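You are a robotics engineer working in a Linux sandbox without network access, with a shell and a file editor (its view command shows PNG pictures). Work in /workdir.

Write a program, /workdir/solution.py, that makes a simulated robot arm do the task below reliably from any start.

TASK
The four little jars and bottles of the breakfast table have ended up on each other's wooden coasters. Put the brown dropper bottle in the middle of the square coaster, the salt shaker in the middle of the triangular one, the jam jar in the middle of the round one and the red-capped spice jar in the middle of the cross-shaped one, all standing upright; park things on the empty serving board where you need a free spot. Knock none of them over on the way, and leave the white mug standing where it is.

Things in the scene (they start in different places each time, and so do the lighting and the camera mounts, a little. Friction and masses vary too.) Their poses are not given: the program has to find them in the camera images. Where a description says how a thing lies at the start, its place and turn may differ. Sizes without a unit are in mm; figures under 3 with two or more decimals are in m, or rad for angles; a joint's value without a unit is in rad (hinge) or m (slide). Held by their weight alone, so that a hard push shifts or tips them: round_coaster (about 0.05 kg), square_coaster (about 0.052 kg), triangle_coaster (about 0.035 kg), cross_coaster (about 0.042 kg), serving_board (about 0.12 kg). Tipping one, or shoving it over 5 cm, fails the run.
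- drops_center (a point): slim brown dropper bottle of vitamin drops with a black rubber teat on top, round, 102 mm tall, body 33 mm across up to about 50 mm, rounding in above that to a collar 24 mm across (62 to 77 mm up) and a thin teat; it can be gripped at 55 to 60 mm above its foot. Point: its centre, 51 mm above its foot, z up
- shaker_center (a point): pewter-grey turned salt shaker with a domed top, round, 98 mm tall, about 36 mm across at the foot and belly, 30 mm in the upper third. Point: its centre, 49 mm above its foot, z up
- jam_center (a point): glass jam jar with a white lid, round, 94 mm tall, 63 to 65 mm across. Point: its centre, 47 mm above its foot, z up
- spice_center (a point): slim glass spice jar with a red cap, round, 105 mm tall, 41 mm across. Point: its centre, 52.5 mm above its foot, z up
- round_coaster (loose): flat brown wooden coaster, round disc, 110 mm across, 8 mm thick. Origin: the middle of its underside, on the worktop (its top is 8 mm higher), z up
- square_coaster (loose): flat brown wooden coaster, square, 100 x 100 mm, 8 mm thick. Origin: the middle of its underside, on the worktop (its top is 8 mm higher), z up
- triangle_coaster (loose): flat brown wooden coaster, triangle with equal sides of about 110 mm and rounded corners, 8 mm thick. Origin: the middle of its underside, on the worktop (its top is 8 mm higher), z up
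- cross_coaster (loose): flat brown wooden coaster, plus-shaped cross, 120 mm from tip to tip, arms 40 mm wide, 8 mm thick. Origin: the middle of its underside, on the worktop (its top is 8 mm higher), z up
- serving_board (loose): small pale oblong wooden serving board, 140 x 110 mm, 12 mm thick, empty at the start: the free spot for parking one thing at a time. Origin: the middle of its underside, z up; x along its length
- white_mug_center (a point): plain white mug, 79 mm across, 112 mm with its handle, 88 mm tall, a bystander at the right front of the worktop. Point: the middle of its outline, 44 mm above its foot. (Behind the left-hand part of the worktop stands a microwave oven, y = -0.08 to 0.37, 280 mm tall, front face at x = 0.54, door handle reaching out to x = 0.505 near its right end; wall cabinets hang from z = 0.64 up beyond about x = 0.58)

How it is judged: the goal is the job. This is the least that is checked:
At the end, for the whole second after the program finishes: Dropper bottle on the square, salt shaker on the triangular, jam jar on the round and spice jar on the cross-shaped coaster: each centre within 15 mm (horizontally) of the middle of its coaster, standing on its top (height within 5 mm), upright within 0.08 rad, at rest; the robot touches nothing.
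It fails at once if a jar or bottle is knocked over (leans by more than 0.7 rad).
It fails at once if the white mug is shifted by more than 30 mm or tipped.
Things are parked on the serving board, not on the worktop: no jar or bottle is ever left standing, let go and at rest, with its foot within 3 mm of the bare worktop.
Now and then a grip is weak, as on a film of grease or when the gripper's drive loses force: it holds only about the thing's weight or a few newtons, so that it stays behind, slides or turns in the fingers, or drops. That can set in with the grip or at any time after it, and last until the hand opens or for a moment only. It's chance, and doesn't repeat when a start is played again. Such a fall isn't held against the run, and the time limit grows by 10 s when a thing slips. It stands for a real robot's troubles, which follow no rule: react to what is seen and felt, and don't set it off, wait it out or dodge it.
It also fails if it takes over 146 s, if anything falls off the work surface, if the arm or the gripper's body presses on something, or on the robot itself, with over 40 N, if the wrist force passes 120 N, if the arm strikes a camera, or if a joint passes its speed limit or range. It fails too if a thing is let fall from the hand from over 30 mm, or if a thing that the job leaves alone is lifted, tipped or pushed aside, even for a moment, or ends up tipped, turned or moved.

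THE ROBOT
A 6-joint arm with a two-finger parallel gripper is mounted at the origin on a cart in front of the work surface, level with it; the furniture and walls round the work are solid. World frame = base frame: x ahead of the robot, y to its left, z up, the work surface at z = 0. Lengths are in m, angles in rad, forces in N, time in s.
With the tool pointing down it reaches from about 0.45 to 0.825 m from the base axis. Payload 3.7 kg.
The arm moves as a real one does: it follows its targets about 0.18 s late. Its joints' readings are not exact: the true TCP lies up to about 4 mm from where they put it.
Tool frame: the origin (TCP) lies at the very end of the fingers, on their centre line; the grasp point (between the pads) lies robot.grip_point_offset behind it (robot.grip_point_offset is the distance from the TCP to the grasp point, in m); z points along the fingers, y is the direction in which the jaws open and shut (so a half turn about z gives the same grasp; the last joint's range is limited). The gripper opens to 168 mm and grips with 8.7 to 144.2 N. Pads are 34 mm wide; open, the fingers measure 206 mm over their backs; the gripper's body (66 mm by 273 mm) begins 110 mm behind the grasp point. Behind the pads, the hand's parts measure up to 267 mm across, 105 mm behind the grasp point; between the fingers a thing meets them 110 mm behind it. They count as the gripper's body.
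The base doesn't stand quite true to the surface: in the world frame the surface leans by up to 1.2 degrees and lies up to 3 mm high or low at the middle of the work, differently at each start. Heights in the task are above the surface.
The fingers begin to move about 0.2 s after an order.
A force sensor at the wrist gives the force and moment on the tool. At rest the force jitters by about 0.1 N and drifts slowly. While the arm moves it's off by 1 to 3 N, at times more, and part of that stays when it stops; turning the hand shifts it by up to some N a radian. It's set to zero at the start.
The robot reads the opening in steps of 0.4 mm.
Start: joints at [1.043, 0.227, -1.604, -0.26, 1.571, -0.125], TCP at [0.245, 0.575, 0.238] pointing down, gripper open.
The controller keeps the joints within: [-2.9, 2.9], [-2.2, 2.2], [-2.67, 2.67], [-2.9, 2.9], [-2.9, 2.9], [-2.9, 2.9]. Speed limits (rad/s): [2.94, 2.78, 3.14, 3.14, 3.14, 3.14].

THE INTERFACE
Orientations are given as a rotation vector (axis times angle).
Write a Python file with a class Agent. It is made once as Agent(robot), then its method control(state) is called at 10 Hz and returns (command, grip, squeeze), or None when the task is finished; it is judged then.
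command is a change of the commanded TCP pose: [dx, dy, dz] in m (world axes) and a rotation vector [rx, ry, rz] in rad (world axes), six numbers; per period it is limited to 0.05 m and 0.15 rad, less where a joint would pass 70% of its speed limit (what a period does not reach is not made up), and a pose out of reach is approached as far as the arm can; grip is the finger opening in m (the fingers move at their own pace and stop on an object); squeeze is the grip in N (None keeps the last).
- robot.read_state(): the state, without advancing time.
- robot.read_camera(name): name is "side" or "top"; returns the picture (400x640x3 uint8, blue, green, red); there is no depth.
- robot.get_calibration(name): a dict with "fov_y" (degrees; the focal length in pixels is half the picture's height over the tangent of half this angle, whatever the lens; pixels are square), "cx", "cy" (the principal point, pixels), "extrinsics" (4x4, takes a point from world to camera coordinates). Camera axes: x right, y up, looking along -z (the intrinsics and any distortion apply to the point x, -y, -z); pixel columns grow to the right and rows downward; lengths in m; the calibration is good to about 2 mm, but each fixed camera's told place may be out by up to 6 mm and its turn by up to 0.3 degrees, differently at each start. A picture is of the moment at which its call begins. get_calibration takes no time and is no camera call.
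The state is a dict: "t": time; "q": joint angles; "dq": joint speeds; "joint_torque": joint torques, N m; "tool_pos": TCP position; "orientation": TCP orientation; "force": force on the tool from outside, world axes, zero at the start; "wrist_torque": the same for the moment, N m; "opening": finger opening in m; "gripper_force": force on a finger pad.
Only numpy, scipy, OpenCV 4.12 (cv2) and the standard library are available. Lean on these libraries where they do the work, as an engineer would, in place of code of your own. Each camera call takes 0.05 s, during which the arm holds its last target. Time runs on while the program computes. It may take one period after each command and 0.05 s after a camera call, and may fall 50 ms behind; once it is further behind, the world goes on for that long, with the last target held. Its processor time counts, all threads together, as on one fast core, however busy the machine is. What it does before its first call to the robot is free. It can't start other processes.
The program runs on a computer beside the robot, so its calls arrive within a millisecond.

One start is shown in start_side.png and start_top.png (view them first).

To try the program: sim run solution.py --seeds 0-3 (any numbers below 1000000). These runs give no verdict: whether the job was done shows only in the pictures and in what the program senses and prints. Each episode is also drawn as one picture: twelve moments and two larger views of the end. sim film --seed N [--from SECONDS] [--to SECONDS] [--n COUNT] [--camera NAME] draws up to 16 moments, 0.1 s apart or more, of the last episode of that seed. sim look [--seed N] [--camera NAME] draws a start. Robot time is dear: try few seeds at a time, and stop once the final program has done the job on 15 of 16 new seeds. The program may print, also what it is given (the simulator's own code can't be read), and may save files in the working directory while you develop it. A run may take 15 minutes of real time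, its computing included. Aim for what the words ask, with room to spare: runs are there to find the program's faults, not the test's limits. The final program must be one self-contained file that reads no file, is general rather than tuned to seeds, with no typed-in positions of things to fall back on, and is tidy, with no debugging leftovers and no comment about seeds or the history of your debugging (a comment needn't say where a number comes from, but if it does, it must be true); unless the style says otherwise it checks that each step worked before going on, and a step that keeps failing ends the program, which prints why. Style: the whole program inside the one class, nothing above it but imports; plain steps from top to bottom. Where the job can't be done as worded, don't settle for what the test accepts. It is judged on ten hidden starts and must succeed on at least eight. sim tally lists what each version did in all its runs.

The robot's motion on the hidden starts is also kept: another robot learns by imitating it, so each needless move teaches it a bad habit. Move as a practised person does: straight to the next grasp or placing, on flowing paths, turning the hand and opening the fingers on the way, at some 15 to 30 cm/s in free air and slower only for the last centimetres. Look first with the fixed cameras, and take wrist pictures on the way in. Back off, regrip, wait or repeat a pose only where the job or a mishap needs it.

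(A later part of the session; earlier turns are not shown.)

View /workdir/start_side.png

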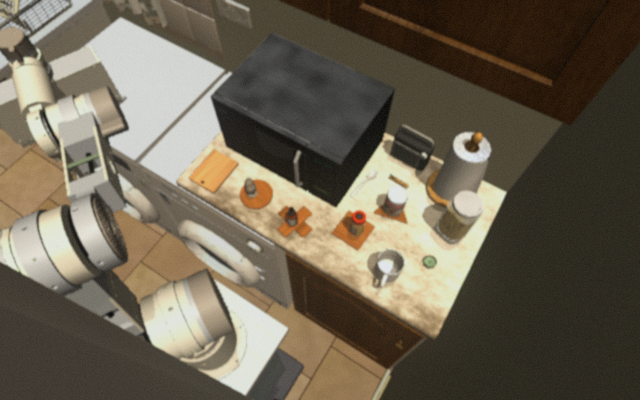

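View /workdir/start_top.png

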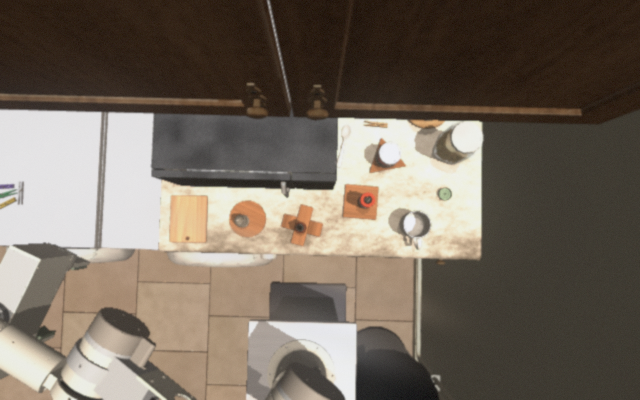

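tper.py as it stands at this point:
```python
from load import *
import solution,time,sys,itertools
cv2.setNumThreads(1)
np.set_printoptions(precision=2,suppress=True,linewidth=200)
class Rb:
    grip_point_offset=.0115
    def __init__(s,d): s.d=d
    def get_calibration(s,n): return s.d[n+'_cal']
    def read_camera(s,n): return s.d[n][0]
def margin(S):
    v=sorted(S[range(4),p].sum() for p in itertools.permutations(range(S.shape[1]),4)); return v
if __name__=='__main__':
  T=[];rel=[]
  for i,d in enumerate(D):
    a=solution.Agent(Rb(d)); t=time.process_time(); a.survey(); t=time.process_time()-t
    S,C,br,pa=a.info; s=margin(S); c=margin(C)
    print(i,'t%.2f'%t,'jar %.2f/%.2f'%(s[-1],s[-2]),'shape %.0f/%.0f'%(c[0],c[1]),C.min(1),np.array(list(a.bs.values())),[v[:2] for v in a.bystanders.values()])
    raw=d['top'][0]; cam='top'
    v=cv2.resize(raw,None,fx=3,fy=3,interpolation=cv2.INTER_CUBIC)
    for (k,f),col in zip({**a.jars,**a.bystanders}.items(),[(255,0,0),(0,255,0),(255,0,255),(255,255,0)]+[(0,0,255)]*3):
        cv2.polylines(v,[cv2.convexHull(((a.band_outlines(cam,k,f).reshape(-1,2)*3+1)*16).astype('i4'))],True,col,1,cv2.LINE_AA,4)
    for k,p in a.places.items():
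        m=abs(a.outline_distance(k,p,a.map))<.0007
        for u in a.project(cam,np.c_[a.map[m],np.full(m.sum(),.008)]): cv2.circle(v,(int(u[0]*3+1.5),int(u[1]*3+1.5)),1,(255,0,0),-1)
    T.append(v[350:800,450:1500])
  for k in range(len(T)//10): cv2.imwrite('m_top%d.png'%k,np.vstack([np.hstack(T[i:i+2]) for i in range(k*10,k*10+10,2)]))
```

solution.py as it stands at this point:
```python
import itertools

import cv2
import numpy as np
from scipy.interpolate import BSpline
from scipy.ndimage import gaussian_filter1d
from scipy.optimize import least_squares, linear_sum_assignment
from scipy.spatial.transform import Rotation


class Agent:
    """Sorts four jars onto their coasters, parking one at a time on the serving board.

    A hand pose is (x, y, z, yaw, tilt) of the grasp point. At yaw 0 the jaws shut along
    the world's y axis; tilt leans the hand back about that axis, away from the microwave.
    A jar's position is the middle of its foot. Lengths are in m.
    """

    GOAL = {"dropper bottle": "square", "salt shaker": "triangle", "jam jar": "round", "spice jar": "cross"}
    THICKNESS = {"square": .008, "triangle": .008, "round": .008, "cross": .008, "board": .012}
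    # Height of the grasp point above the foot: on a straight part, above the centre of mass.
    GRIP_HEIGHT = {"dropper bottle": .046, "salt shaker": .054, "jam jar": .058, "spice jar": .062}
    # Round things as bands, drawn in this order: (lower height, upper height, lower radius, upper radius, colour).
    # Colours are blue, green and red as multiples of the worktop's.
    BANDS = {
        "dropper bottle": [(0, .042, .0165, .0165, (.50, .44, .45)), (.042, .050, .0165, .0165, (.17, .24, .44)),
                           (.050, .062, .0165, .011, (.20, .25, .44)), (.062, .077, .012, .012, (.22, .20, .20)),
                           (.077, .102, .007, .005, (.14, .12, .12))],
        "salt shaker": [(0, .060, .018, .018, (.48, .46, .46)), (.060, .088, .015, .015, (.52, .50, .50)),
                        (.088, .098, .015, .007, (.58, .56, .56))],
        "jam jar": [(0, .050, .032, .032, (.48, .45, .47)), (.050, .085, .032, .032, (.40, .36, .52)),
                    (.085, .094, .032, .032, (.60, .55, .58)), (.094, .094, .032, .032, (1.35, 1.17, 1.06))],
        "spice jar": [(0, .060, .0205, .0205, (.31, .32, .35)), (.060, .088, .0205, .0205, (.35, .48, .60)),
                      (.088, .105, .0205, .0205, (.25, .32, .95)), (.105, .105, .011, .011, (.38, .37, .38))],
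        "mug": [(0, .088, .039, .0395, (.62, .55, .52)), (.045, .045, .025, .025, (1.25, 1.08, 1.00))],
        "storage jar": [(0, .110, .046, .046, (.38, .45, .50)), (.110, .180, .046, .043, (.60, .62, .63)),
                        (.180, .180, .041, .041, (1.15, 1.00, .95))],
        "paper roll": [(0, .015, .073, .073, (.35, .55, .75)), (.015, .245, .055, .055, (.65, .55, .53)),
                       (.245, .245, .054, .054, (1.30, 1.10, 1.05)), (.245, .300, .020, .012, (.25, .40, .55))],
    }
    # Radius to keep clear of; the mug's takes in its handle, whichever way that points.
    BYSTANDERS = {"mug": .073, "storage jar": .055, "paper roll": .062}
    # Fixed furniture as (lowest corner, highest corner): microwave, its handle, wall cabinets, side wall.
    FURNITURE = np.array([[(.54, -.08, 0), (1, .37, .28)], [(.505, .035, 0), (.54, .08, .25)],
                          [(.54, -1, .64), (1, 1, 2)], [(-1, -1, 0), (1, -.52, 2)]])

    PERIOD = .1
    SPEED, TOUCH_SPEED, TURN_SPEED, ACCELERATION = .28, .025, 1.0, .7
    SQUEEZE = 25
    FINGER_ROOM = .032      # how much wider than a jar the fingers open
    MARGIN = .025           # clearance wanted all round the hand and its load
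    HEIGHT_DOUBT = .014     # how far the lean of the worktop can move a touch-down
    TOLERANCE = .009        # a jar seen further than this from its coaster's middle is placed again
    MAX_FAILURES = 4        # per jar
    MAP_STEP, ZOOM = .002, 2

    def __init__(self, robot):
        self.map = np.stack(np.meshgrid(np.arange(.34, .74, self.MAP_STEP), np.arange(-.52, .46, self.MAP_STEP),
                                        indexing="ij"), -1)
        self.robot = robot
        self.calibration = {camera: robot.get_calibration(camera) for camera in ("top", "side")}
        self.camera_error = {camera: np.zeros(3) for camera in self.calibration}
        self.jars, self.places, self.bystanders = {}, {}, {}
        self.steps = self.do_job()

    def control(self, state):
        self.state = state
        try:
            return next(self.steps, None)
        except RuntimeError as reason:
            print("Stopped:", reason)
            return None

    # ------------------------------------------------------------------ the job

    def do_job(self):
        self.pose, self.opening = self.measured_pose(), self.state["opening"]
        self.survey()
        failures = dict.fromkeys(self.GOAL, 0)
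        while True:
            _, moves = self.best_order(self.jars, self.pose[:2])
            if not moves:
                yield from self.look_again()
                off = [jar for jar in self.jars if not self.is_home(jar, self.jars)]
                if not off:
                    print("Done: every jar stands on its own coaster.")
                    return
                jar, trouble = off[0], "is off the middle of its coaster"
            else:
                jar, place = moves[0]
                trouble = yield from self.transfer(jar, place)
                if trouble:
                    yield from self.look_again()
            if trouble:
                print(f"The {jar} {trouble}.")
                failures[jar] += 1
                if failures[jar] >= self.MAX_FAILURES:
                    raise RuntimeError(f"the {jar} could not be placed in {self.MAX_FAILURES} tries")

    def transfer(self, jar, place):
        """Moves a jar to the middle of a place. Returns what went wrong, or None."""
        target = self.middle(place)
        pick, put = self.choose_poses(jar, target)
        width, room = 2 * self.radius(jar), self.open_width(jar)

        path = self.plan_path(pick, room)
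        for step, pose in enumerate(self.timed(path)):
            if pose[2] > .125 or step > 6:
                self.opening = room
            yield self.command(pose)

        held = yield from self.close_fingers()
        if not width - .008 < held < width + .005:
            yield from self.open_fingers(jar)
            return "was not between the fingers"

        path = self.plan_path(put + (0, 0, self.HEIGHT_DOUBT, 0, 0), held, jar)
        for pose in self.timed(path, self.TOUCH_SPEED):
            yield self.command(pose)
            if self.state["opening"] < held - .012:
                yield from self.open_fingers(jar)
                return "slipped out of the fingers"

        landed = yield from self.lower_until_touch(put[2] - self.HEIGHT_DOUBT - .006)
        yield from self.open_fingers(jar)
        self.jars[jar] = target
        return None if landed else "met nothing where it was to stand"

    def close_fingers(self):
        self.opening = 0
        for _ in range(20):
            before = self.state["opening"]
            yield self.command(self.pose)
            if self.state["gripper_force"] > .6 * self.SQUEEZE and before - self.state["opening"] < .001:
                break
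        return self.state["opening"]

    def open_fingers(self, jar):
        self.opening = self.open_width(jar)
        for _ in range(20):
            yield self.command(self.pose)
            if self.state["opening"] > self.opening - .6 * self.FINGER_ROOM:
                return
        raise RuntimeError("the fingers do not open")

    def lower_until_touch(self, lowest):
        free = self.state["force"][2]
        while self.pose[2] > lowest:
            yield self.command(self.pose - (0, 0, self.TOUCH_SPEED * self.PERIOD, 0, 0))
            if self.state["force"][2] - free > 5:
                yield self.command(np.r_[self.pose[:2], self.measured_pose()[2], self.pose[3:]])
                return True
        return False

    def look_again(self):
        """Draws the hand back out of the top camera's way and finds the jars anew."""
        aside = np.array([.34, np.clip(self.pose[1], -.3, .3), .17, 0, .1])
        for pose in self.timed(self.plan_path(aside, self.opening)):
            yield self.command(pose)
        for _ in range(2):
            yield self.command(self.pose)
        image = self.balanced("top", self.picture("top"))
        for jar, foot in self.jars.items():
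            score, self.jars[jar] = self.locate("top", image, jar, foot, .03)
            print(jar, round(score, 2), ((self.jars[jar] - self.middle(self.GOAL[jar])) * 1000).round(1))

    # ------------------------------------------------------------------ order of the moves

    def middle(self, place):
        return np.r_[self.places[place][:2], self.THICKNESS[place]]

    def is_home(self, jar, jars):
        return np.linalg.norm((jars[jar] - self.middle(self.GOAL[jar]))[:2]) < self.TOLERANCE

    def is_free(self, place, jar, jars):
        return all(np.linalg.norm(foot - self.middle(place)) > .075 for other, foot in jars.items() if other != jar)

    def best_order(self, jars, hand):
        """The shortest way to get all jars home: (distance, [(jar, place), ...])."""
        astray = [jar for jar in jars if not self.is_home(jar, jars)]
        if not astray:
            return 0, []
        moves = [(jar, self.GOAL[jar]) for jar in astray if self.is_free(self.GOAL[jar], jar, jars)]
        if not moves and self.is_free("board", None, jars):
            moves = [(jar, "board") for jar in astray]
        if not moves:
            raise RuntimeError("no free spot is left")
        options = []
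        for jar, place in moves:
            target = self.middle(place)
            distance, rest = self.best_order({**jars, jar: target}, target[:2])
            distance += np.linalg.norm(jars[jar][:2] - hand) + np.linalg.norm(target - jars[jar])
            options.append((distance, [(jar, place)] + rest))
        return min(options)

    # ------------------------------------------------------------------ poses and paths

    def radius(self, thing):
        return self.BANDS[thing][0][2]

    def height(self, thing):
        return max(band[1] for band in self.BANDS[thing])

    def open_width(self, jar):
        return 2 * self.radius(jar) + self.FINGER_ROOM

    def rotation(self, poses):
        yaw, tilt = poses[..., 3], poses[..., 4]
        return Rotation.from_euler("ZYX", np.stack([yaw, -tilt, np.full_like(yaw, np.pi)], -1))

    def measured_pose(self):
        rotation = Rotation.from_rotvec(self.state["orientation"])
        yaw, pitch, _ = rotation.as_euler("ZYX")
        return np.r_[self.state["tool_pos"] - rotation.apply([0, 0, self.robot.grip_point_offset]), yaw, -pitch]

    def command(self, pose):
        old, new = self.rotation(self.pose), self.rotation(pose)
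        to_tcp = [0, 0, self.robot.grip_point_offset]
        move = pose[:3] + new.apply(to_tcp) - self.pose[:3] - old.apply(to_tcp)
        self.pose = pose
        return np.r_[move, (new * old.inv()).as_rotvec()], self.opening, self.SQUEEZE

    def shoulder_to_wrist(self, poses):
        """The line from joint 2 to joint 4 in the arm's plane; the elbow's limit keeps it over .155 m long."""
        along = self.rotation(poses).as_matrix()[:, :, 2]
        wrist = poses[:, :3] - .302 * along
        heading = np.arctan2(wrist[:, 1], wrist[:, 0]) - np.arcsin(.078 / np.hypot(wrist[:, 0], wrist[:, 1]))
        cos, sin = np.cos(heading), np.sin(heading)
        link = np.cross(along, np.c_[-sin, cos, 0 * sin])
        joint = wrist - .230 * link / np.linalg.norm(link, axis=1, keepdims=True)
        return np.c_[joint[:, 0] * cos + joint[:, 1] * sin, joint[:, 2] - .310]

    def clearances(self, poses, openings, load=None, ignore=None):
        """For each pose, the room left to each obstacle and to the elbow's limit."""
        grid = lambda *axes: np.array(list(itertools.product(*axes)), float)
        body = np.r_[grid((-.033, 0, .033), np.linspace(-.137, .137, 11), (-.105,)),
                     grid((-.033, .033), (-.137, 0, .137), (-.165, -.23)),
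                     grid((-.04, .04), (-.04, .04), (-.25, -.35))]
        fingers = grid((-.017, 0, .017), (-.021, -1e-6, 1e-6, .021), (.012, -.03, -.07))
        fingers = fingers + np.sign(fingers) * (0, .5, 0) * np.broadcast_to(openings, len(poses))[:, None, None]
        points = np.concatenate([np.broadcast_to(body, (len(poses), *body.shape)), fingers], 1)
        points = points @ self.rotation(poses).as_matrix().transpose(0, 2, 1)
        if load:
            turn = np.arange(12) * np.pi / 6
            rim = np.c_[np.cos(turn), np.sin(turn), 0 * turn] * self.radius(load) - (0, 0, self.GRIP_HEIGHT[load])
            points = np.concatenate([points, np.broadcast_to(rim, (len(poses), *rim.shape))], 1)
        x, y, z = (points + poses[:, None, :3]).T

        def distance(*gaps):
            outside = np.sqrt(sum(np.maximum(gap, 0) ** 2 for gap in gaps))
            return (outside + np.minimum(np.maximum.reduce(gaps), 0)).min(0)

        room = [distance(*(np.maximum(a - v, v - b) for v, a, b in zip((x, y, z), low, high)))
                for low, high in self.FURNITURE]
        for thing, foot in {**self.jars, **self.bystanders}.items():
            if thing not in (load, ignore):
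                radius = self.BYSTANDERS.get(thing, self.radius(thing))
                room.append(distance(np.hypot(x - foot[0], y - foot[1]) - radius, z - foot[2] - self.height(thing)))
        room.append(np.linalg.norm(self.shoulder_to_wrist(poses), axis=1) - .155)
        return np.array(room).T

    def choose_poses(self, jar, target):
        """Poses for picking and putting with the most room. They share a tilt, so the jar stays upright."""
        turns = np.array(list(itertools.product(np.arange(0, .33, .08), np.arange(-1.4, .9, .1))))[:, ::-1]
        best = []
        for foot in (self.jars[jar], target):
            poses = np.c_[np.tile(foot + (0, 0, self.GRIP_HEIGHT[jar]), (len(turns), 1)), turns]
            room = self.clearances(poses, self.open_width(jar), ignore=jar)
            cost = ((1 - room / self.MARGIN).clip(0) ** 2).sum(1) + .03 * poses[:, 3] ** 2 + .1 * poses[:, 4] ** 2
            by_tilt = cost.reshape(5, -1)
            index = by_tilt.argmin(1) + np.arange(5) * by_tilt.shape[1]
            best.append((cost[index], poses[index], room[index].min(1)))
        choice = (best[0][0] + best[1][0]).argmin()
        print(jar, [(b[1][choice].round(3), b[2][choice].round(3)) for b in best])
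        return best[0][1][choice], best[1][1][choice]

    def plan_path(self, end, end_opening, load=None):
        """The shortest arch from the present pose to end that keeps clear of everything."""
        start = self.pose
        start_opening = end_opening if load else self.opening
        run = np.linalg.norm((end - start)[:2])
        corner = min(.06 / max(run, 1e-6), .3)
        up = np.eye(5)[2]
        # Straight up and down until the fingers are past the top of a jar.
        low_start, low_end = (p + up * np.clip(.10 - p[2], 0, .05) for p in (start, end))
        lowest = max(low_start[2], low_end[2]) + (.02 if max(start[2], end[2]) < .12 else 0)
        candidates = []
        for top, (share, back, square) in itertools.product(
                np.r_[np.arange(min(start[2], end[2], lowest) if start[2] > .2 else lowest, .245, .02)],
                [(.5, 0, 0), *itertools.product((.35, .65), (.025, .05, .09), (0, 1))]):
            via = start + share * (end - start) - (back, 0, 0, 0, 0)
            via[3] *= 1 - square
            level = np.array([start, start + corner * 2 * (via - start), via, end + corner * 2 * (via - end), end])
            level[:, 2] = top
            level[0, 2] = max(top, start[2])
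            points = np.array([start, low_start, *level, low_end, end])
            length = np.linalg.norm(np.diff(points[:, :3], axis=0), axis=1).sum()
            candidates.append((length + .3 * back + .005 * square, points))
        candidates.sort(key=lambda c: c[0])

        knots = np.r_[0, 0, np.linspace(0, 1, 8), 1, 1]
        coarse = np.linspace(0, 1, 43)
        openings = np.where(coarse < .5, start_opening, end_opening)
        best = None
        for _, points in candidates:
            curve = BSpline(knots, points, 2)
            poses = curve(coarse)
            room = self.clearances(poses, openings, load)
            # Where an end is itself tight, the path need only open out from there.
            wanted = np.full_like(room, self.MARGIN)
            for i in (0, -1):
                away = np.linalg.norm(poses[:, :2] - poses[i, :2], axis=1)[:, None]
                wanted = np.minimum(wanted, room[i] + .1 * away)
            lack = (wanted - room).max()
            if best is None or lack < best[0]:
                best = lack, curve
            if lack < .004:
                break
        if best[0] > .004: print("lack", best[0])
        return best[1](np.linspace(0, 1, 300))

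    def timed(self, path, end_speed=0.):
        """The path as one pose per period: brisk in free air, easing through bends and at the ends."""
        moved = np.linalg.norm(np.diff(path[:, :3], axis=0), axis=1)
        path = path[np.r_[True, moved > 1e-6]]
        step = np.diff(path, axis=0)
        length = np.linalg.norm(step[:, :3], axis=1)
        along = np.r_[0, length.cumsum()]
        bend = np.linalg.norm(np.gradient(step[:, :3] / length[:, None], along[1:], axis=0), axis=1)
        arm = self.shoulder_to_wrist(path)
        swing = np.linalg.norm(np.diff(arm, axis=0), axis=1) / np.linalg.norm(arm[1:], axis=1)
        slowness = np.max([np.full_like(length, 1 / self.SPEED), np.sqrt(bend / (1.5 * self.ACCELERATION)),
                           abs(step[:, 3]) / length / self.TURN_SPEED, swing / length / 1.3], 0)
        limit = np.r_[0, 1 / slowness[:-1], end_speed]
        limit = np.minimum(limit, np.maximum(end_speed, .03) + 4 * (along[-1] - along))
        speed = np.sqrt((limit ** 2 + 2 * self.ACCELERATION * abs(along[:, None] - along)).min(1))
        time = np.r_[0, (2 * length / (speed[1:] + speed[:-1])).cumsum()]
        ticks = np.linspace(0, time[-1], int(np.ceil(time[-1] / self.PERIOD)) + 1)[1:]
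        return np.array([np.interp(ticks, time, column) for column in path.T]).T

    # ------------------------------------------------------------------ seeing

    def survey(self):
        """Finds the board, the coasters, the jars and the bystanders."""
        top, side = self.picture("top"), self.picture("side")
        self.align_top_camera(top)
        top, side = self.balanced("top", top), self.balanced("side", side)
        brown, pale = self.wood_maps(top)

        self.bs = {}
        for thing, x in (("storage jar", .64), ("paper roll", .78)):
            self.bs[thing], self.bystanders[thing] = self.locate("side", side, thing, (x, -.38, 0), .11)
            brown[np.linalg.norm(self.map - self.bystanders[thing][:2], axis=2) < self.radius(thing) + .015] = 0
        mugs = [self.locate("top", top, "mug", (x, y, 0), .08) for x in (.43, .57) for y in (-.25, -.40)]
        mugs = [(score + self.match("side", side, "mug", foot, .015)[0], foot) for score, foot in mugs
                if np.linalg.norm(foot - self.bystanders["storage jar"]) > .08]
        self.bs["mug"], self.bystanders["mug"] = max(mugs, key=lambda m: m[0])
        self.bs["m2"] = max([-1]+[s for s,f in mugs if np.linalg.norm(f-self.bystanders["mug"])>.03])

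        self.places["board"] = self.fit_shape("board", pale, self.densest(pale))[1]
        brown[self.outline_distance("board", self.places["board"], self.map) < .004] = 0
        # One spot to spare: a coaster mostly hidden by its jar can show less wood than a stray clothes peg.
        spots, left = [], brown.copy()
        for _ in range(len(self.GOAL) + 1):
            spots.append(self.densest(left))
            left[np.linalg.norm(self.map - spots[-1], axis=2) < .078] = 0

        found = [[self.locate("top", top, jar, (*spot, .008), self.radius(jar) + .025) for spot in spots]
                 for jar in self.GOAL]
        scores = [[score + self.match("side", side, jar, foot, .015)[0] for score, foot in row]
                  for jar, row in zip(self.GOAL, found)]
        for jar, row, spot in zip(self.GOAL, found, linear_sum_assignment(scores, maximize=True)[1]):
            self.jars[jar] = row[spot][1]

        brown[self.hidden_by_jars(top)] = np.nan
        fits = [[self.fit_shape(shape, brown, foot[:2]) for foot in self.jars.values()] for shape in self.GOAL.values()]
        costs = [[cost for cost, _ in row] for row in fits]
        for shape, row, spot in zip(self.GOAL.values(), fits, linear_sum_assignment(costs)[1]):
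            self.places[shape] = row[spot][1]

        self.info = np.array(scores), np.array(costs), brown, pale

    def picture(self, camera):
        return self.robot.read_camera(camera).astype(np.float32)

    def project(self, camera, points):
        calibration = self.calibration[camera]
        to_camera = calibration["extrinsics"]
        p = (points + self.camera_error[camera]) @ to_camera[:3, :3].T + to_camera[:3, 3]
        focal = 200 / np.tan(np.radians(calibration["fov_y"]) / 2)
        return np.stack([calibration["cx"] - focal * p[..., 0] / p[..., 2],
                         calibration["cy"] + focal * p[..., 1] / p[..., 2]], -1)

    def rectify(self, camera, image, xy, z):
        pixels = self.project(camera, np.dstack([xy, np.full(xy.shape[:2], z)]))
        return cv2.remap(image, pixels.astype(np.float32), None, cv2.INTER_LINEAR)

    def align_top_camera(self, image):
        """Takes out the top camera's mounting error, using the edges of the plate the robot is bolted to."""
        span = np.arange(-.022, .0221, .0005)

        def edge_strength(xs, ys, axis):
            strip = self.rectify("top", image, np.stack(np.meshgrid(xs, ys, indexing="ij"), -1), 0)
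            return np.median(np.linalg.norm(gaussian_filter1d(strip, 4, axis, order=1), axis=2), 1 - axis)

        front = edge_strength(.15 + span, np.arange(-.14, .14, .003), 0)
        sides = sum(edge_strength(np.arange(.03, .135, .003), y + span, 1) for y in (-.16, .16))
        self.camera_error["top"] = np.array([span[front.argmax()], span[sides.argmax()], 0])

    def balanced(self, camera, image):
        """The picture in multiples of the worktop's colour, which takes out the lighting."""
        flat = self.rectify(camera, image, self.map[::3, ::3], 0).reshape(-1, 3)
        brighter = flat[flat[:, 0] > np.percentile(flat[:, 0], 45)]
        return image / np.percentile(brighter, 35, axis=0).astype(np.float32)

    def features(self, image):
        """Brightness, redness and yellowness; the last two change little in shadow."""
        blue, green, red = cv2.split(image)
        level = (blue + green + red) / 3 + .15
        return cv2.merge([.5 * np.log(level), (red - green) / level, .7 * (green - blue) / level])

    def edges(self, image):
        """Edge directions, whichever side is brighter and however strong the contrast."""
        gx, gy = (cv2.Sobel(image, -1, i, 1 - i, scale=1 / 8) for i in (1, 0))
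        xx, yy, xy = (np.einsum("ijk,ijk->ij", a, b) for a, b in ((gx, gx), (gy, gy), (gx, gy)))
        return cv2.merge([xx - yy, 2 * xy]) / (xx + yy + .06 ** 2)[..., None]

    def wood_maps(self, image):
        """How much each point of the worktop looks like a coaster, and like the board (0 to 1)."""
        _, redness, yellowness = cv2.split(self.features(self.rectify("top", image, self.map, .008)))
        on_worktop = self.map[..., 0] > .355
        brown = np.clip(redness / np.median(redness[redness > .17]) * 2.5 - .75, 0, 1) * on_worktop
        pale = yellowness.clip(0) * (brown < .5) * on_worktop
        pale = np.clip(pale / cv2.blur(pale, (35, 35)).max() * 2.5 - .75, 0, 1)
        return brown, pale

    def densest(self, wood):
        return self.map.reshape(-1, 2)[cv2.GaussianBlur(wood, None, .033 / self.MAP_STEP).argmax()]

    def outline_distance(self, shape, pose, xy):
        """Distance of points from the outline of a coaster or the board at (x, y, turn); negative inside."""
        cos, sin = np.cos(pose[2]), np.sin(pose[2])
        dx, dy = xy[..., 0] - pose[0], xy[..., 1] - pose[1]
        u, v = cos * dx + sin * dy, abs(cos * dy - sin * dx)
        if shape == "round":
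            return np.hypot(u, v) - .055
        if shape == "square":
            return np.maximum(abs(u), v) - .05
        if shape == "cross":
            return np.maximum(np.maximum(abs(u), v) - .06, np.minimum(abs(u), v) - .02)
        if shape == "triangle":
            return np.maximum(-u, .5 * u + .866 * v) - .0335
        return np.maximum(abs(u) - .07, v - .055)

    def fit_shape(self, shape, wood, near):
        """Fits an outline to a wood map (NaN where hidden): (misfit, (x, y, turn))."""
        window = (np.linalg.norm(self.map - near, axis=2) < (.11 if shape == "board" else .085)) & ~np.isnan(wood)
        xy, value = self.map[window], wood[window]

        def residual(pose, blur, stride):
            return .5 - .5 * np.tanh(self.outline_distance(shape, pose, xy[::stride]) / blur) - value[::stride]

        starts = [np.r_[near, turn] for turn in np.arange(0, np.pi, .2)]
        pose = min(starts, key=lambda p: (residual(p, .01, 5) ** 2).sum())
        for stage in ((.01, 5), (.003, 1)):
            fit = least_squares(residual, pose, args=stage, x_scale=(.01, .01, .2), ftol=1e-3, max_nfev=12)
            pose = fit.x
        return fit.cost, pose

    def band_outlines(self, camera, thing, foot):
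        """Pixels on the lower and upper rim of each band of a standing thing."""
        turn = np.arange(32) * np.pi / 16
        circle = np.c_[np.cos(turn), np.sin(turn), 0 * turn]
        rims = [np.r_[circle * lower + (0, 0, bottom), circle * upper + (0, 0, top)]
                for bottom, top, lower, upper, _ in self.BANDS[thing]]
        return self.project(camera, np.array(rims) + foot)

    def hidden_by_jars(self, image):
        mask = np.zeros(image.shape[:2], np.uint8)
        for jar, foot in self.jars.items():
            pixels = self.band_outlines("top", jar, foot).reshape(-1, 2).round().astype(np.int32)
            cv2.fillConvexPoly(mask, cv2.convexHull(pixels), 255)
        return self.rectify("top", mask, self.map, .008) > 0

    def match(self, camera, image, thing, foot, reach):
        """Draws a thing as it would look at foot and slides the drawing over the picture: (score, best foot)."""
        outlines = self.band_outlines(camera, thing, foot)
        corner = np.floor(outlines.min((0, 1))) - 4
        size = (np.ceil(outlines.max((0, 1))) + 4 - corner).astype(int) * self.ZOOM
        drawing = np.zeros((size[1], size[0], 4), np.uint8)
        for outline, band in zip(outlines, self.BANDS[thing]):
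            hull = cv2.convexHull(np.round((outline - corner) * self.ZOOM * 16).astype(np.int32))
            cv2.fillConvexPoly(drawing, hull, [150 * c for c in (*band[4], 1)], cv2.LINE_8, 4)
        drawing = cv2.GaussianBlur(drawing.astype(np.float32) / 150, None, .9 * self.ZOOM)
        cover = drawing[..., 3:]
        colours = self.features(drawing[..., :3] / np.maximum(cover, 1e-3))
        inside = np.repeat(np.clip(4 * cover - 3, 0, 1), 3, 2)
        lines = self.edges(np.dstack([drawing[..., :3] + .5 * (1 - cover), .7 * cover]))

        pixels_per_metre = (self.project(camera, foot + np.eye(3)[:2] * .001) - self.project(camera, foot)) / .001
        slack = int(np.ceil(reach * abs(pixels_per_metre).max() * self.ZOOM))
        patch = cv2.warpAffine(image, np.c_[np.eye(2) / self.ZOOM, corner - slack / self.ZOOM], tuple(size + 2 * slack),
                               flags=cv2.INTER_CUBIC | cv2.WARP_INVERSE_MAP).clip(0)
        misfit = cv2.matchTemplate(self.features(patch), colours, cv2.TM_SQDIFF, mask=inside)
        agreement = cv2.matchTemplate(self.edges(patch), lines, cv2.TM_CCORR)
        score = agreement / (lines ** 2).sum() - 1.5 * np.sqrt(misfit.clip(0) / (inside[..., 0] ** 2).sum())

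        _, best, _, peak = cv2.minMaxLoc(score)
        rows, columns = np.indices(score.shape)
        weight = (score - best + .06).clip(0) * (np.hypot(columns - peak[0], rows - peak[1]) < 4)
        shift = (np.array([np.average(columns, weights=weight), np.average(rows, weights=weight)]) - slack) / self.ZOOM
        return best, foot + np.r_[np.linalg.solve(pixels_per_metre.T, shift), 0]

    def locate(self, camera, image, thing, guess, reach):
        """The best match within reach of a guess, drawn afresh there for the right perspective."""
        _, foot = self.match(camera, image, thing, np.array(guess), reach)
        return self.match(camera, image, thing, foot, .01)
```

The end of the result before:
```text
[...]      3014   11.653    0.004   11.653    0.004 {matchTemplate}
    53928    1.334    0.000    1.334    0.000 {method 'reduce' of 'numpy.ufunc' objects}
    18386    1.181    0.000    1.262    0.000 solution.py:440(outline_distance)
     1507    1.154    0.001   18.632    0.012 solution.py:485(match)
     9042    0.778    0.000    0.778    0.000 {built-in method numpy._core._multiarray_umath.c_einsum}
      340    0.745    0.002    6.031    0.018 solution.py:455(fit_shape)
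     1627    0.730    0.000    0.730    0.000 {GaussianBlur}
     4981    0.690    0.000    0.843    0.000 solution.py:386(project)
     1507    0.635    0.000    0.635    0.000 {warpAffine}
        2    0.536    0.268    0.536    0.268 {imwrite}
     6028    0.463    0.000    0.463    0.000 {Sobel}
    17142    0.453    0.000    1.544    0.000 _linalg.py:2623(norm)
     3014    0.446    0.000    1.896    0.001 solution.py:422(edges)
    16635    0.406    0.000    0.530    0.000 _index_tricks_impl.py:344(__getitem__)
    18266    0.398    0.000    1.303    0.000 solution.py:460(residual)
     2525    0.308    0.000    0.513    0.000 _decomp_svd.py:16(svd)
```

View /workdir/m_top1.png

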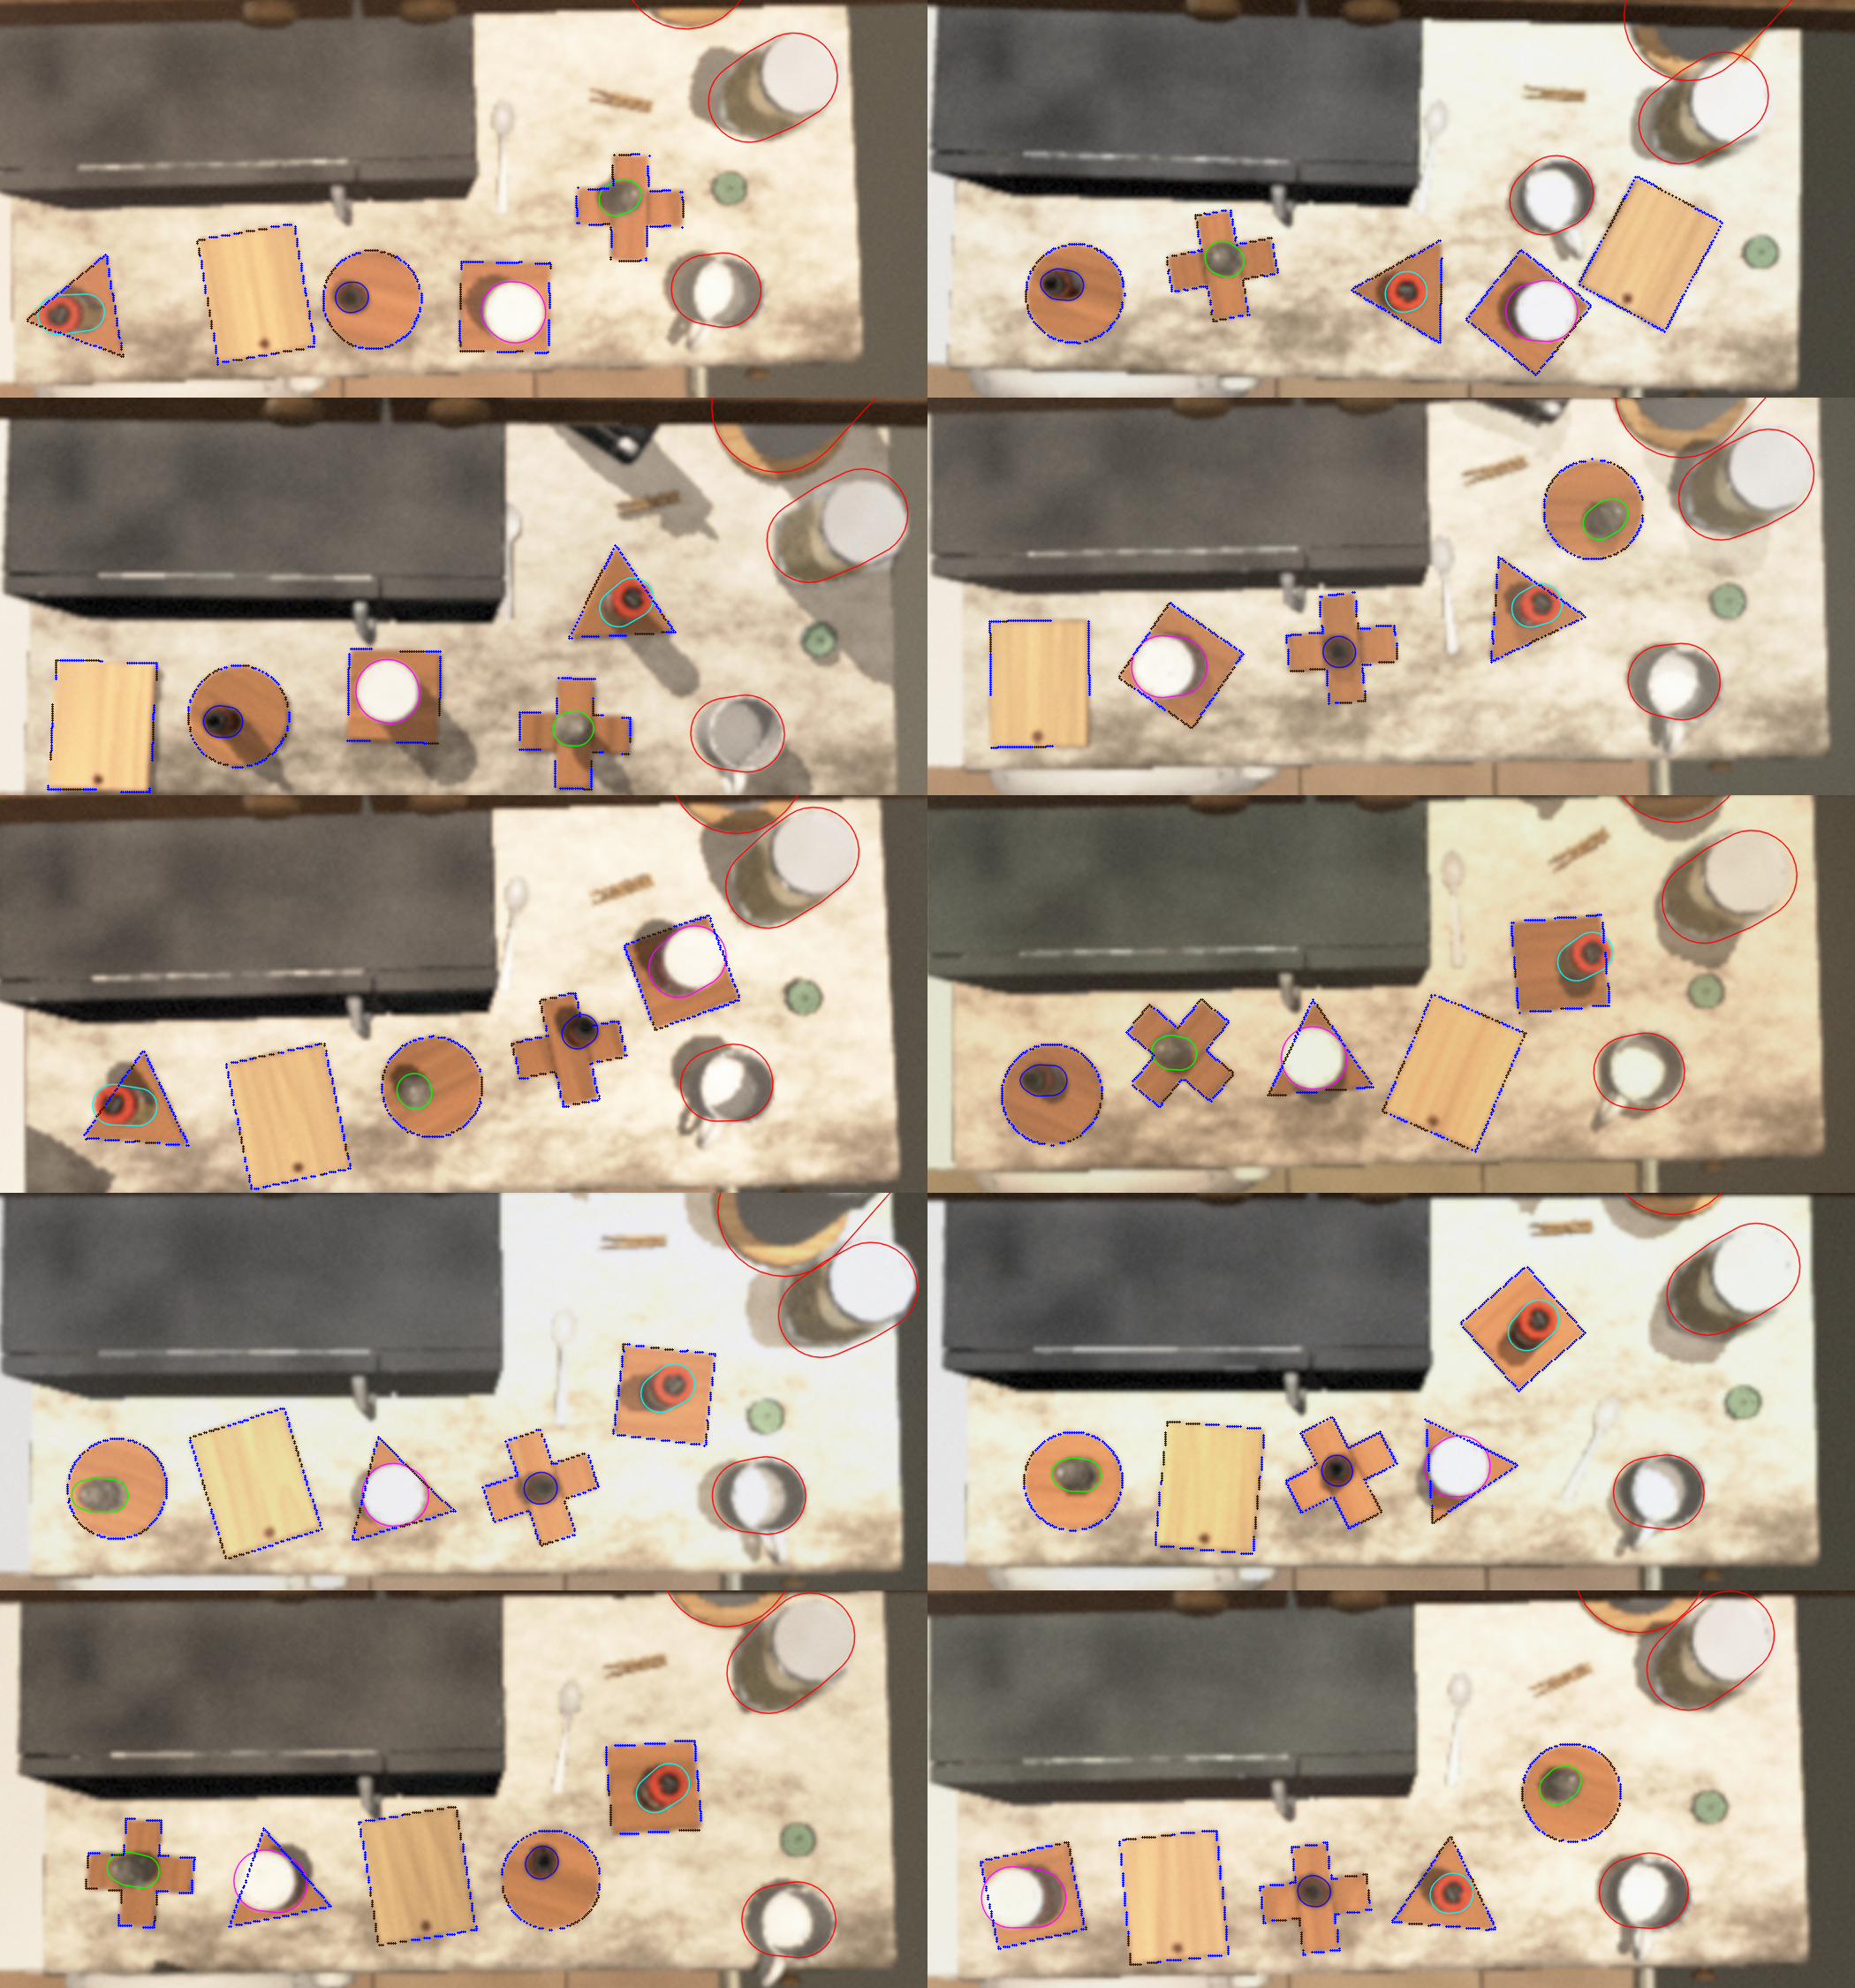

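```bash
cd /workdir; cat > dry.py <<'E'
from tper import *
np.set_printoptions(precision=3,suppress=True,linewidth=200)
import io,contextlib
sel=[int(x) for x in sys.argv[1:]] or range(len(D))
for i in sel:
    d=D[i]; a=solution.Agent(Rb(d)); a.state=d['st']; a.pose=a.measured_pose(); a.opening=.168; a.survey()
    _,moves=a.best_order(a.jars,a.pose[:2]); print('==',i,len(moves)); N=0
    for jar,place in moves:
        t0=time.process_time()
        with contextlib.redirect_stdout(io.StringIO()): pick,put=a.choose_poses(jar,a.middle(place))
        w=a.open_width(jar)
        p=a.plan_path(pick,w); T=a.timed(p); t1=time.process_time()
        r0=a.clearances(np.array([pick,put]),w,ignore=jar)
        c1=a.clearances(T,np.where(np.arange(len(T))<len(T)/2,a.opening,w)).min(0); a.pose=pick; a.opening=w
        t2=time.process_time()
        p2=a.plan_path(put+(0,0,.014,0,0),w-.032,jar); T2=a.timed(p2,.025); t3=time.process_time()
        c2=a.clearances(T2,w-.032,jar).min(0)
        a.pose=put; a.jars[jar]=a.middle(place); N+=len(T)+len(T2)
        if len(sel)<8 or min(r0.min(),c1.min()+.003,c2.min())<.013: print('%-14s %-8s'%(jar,place),pick,put[[0,1,3]],r0.min(1),r0.argmin(1),'| n',len(T),len(T2),'top %.2f %.2f'%(p[:,2].max(),p2[:,2].max()),'min %.3f@%d %.3f@%d'%(c1.min(),c1.argmin(),c2.min(),c2.argmin()),'cpu %.2f %.2f'%(t1-t0,t3-t2))
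    print('   ticks',N)
E
python3 dry.py 0 13 11; python3 dry.py
```

```text
== 0 5
dropper bottle board    [0.424 0.329 0.054 0.    0.   ] [ 0.438 -0.131  0.   ] [0.059 0.045] [4 1] | n 24 31 top 0.25 0.14 min 0.016@4 0.026@10 cpu 0.03 0.07
jam jar        round    [ 0.539 -0.256  0.066  0.1    0.08 ] [0.443 0.324 0.   ] [0.026 0.071] [9 5] | n 21 38 top 0.16 0.20 min 0.016@4 0.028@4 cpu 0.07 0.17
salt shaker    triangle [ 0.466  0.148  0.062 -0.1    0.16 ] [ 0.537 -0.26   0.1  ] [0.028 0.025] [1 9] | n 20 32 top 0.14 0.20 min 0.016@6 0.029@1 cpu 0.03 0.14
spice jar      cross    [0.45  0.019 0.07  0.    0.08 ] [ 0.467  0.153 -0.1  ] [0.03  0.022] [1 1] | n 25 16 top 0.16 0.12 min 0.016@7 0.021@1 cpu 0.09 0.01
dropper bottle square   [ 0.438 -0.131  0.058  0.     0.   ] [0.435 0.01  0.   ] [0.045 0.037] [1 1] | n 25 18 top 0.16 0.12 min 0.016@4 0.035@1 cpu 0.06 0.01
   ticks 250
== 13 5
jam jar        board    [ 0.46   0.193  0.066 -0.1    0.08 ] [0.443 0.348 0.   ] [0.032 0.072] [1 0] | n 27 17 top 0.25 0.12 min 0.016@6 0.032@1 cpu 0.03 0.01
dropper bottle square   [0.472 0.012 0.054 0.3   0.16 ] [0.461 0.19  0.   ] [0.022 0.028] [0 1] | n 27 20 top 0.16 0.12 min 0.016@6 0.020@1 cpu 0.08 0.01
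spice jar      cross    [ 0.516 -0.198  0.07   0.1    0.24 ] [0.476 0.011 0.3  ] [0.029 0.02 ] [ 0 10] | n 29 19 top 0.16 0.12 min 0.016@4 0.016@1 cpu 0.08 0.01
salt shaker    triangle [ 0.609 -0.276  0.062 -0.6    0.16 ] [ 0.513 -0.192  0.2  ] [0.028 0.033] [7 0] | n 31 22 top 0.22 0.14 min 0.016@5 0.024@9 cpu 0.18 0.08
lack 0.027744543437360526
jam jar        round    [0.443 0.348 0.07  0.    0.16 ] [ 0.624 -0.27  -0.7  ] [0.068 0.028] [4 7] | n 34 38 top 0.16 0.18 min 0.016@6 -0.002@0 cpu 0.07 0.26
   ticks 264
== 11 6
dropper bottle board    [0.441 0.299 0.054 0.    0.08 ] [ 0.494 -0.354  0.6  ] [0.06  0.024] [4 3] | n 24 39 top 0.25 0.18 min 0.016@4 0.021@6 cpu 0.03 0.10
jam jar        round    [ 0.425 -0.223  0.066  0.     0.   ] [0.433 0.292 0.   ] [0.043 0.067] [9 5] | n 21 32 top 0.16 0.14 min 0.016@6 0.022@10 cpu 0.07 0.09
dropper bottle square   [ 0.494 -0.354  0.058  0.6    0.08 ] [ 0.424 -0.217  0.   ] [0.024 0.037] [3 9] | n 38 19 top 0.16 0.12 min 0.016@6 0.024@3 cpu 0.09 0.01
spice jar      board    [ 0.441 -0.076  0.07   0.     0.08 ] [ 0.494 -0.354  0.6  ] [0.038 0.024] [10  3] | n 20 26 top 0.16 0.20 min 0.016@7 0.024@3 cpu 0.05 0.12
salt shaker    triangle [ 0.473  0.122  0.062 -0.2    0.16 ] [ 0.445 -0.084  0.4  ] [0.021 0.024] [ 1 10] | n 32 21 top 0.16 0.14 min 0.016@7 0.021@1 cpu 0.09 0.03
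spice jar      cross    [ 0.494 -0.354  0.074  0.6    0.08 ] [ 0.469  0.128 -0.2  ] [0.024 0.02 ] [3 0] | n 24 33 top 0.16 0.20 min 0.016@7 0.020@0 cpu 0.06 0.13
   ticks 329
== 0 5
   ticks 250
== 1 6
lack 0.024489628078500518
jam jar        board    [0.444 0.322 0.066 0.    0.   ] [ 0.605 -0.242 -0.5  ] [0.061 0.026] [4 0] | n 23 36 top 0.25 0.18 min 0.016@6 0.001@0 cpu 0.03 0.23
lack 0.032422253451153106
jam jar        round    [ 0.605 -0.242  0.07  -0.5    0.   ] [ 0.483 -0.151  0.1  ] [0.026 0.032] [0 0] | n 37 22 top 0.18 0.20 min -0.005@0 0.024@0 cpu 0.21 0.12
lack 0.007870206477861044
   ticks 337
== 2 6
spice jar      cross    [ 0.502 -0.33   0.07   0.2    0.08 ] [ 0.432 -0.213  0.8  ] [0.016 0.026] [9 9] | n 30 19 top 0.16 0.16 min 0.016@10 0.004@9 cpu 0.07 0.05
salt shaker    triangle [0.432 0.109 0.066 0.    0.   ] [ 0.506 -0.331  0.2  ] [0.04  0.017] [1 9] | n 26 31 top 0.16 0.18 min 0.016@5 0.011@9 cpu 0.06 0.10
   ticks 285
== 3 5
   ticks 255
== 4 6
   ticks 342
== 5 6
   ticks 300
== 6 6
lack 0.004255565781194008
   ticks 334
== 7 6
   ticks 291
== 8 5
   ticks 256
== 9 6
   ticks 279
== 10 6
   ticks 292
== 11 6
   ticks 329
== 12 6
jam jar        round    [0.461 0.034 0.066 0.    0.16 ] [0.435 0.199 0.   ] [0.025 0.047] [ 1 10] | n 26 18 top 0.16 0.12 min 0.016@4 0.012@1 cpu 0.08 0.01
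   ticks 312
== 13 5
lack 0.027744543437360526
jam jar        round    [0.443 0.348 0.07  0.    0.16 ] [ 0.624 -0.27  -0.7  ] [0.068 0.028] [4 7] | n 34 38 top 0.16 0.18 min 0.016@6 -0.002@0 cpu 0.08 0.22
   ticks 264
== 14 5
lack 0.004335598202741743
   ticks 259
== 15 5
jam jar        round    [0.464 0.033 0.066 0.1   0.16 ] [0.432 0.325 0.   ] [0.025 0.059] [1 5] | n 21 27 top 0.16 0.20 min 0.016@4 0.009@1 cpu 0.06 0.11
   ticks 250
== 16 6
   ticks 284
== 17 6
lack 0.03275113701408743
spice jar      cross    [ 0.61  -0.197  0.07  -1.1    0.   ] [0.452 0.013 0.2  ] [0.026 0.026] [0 1] | n 31 29 top 0.18 0.20 min -0.009@0 0.023@0 cpu 0.27 0.17
lack 0.01956444641417105
dropper bottle square   [0.436 0.16  0.058 0.    0.   ] [ 0.615 -0.193 -1.2  ] [0.036 0.033] [1 0] | n 21 35 top 0.16 0.20 min 0.016@4 0.005@0 cpu 0.05 0.24
   ticks 295
== 18 5
   ticks 256
== 19 5
   ticks 244
```

```bash
cd /workdir; python3 - <<'E'
s=open('solution.py').read()
a=s.index('    def plan_path('); b=s.index('    def timed(')
s=s[:a]+'''    def plan_path(self, end, end_opening, load=None):
        """The shortest arch from the present pose to end that keeps clear of everything."""
        start = self.pose
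        # Straight up and down until the fingertips are level with the top of a jar.
        above_start, above_end = (pose + (0, 0, np.clip(.11 - pose[2], 0, .05), 0, 0) for pose in (start, end))
        halfway = (start + end) / 2
        vias = [halfway - (back, 0, 0, 0, 0) for back in (0, .02, .05)]
        if max(start[0], end[0]) > .49:     # round the microwave's corner
            vias += [np.array([x, y, 0, yaw, halfway[4]]) for x in (.49, .46, .42) for y in (-.12, -.19)
                     for yaw in (halfway[3], 0)]
        arches = []
        for top, via in itertools.product(np.arange(.13, .24, .02), vias):
            bends = [pose + (via - pose) * min(.06 / np.linalg.norm((via - pose)[:2]).clip(1e-6), .6)
                     for pose in (start, end)]
            level = np.array([start, bends[0], via, bends[1], end])
            level[:, 2] = np.maximum(top, np.linspace(start[2], end[2], 5))
            arches.append(np.array([start, above_start, *level, above_end, end]))
        arches.sort(key=lambda arch: np.linalg.norm(np.diff(arch, axis=0) * (1, 1, 1, .1, 0), axis=1).sum())

        knots = np.r_[0, 0, np.linspace(0, 1, 8), 1, 1]
        coarse = np.linspace(0, 1, 43)
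        openings = np.where(coarse < .5, end_opening if load else self.opening, end_opening)
        tried = []
        for arch in arches:
            poses = BSpline(knots, arch, 2)(coarse)
            room = self.clearances(poses, openings, load)
            # Where an end is itself tight, the path need only open out from there.
            wanted = self.MARGIN - .003
            for i in (0, -1):
                away = np.linalg.norm(poses[:, :2] - poses[i, :2], axis=1)[:, None]
                wanted = np.minimum(wanted, room[i] + .1 * away - .002)
            tried.append((wanted - room).max())
            if tried[-1] <= 0:
                break
        if min(tried) > 0: print("lack", min(tried))
        return BSpline(knots, arches[np.argmin(tried)], 2)(np.linspace(0, 1, 300))

'''+s[b:]
open('solution.py','w').write(s)
E
python3 dry.py
cat > mkdev.sh <<'E'
cat solution.py > dev.py
cat >> dev.py <<'F'

import pickle, time
_A = Agent
class Agent(_A):
    def __init__(s, robot):
        s.log=[]; s.pics=[]; s.name='data/r_%d.pkl'%time.time_ns()
        super().__init__(robot)
    def picture(s, c):
        im=super().picture(c); s.pics.append((s.state['t'],c,im.astype('uint8'))); return im
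    def control(s, st):
        try: o=super().control(st)
        except Exception:
            import traceback; print(traceback.format_exc()); o=None
        s.log.append((st,s.pose.copy(),s.opening))
        if o is None:
            print(s.name); pickle.dump((s.log,s.pics,s.calibration),open(s.name,'wb'))
        return o
F
E
```

```text
== 0 5
   ticks 257
== 1 6
   ticks 351
== 2 6
spice jar      cross    [ 0.502 -0.33   0.07   0.2    0.08 ] [ 0.432 -0.213  0.8  ] [0.016 0.026] [9 9] | n 30 21 top 0.15 0.13 min 0.016@10 0.005@9 cpu 0.05 0.03
salt shaker    triangle [0.432 0.109 0.066 0.    0.   ] [ 0.506 -0.331  0.2  ] [0.04  0.017] [1 9] | n 26 32 top 0.15 0.19 min 0.016@5 0.011@9 cpu 0.02 0.12
   ticks 292
== 3 5
   ticks 260
== 4 6
   ticks 351
== 5 6
   ticks 310
== 6 6
lack 0.00014473675099147335
   ticks 341
== 7 6
   ticks 302
== 8 5
   ticks 254
== 9 6
   ticks 290
== 10 6
   ticks 296
== 11 6
   ticks 336
== 12 6
jam jar        round    [0.461 0.034 0.066 0.    0.16 ] [0.435 0.199 0.   ] [0.025 0.047] [ 1 10] | n 26 19 top 0.15 0.13 min 0.016@4 0.012@1 cpu 0.02 0.01
   ticks 319
== 13 5
   ticks 273
== 14 5
   ticks 263
== 15 5
jam jar        round    [0.464 0.033 0.066 0.1   0.16 ] [0.432 0.325 0.   ] [0.025 0.059] [1 5] | n 20 26 top 0.15 0.19 min 0.016@4 0.009@1 cpu 0.02 0.02
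   ticks 253
== 16 6
   ticks 293
== 17 6
   ticks 299
== 18 5
   ticks 265
== 19 5
   ticks 248
```

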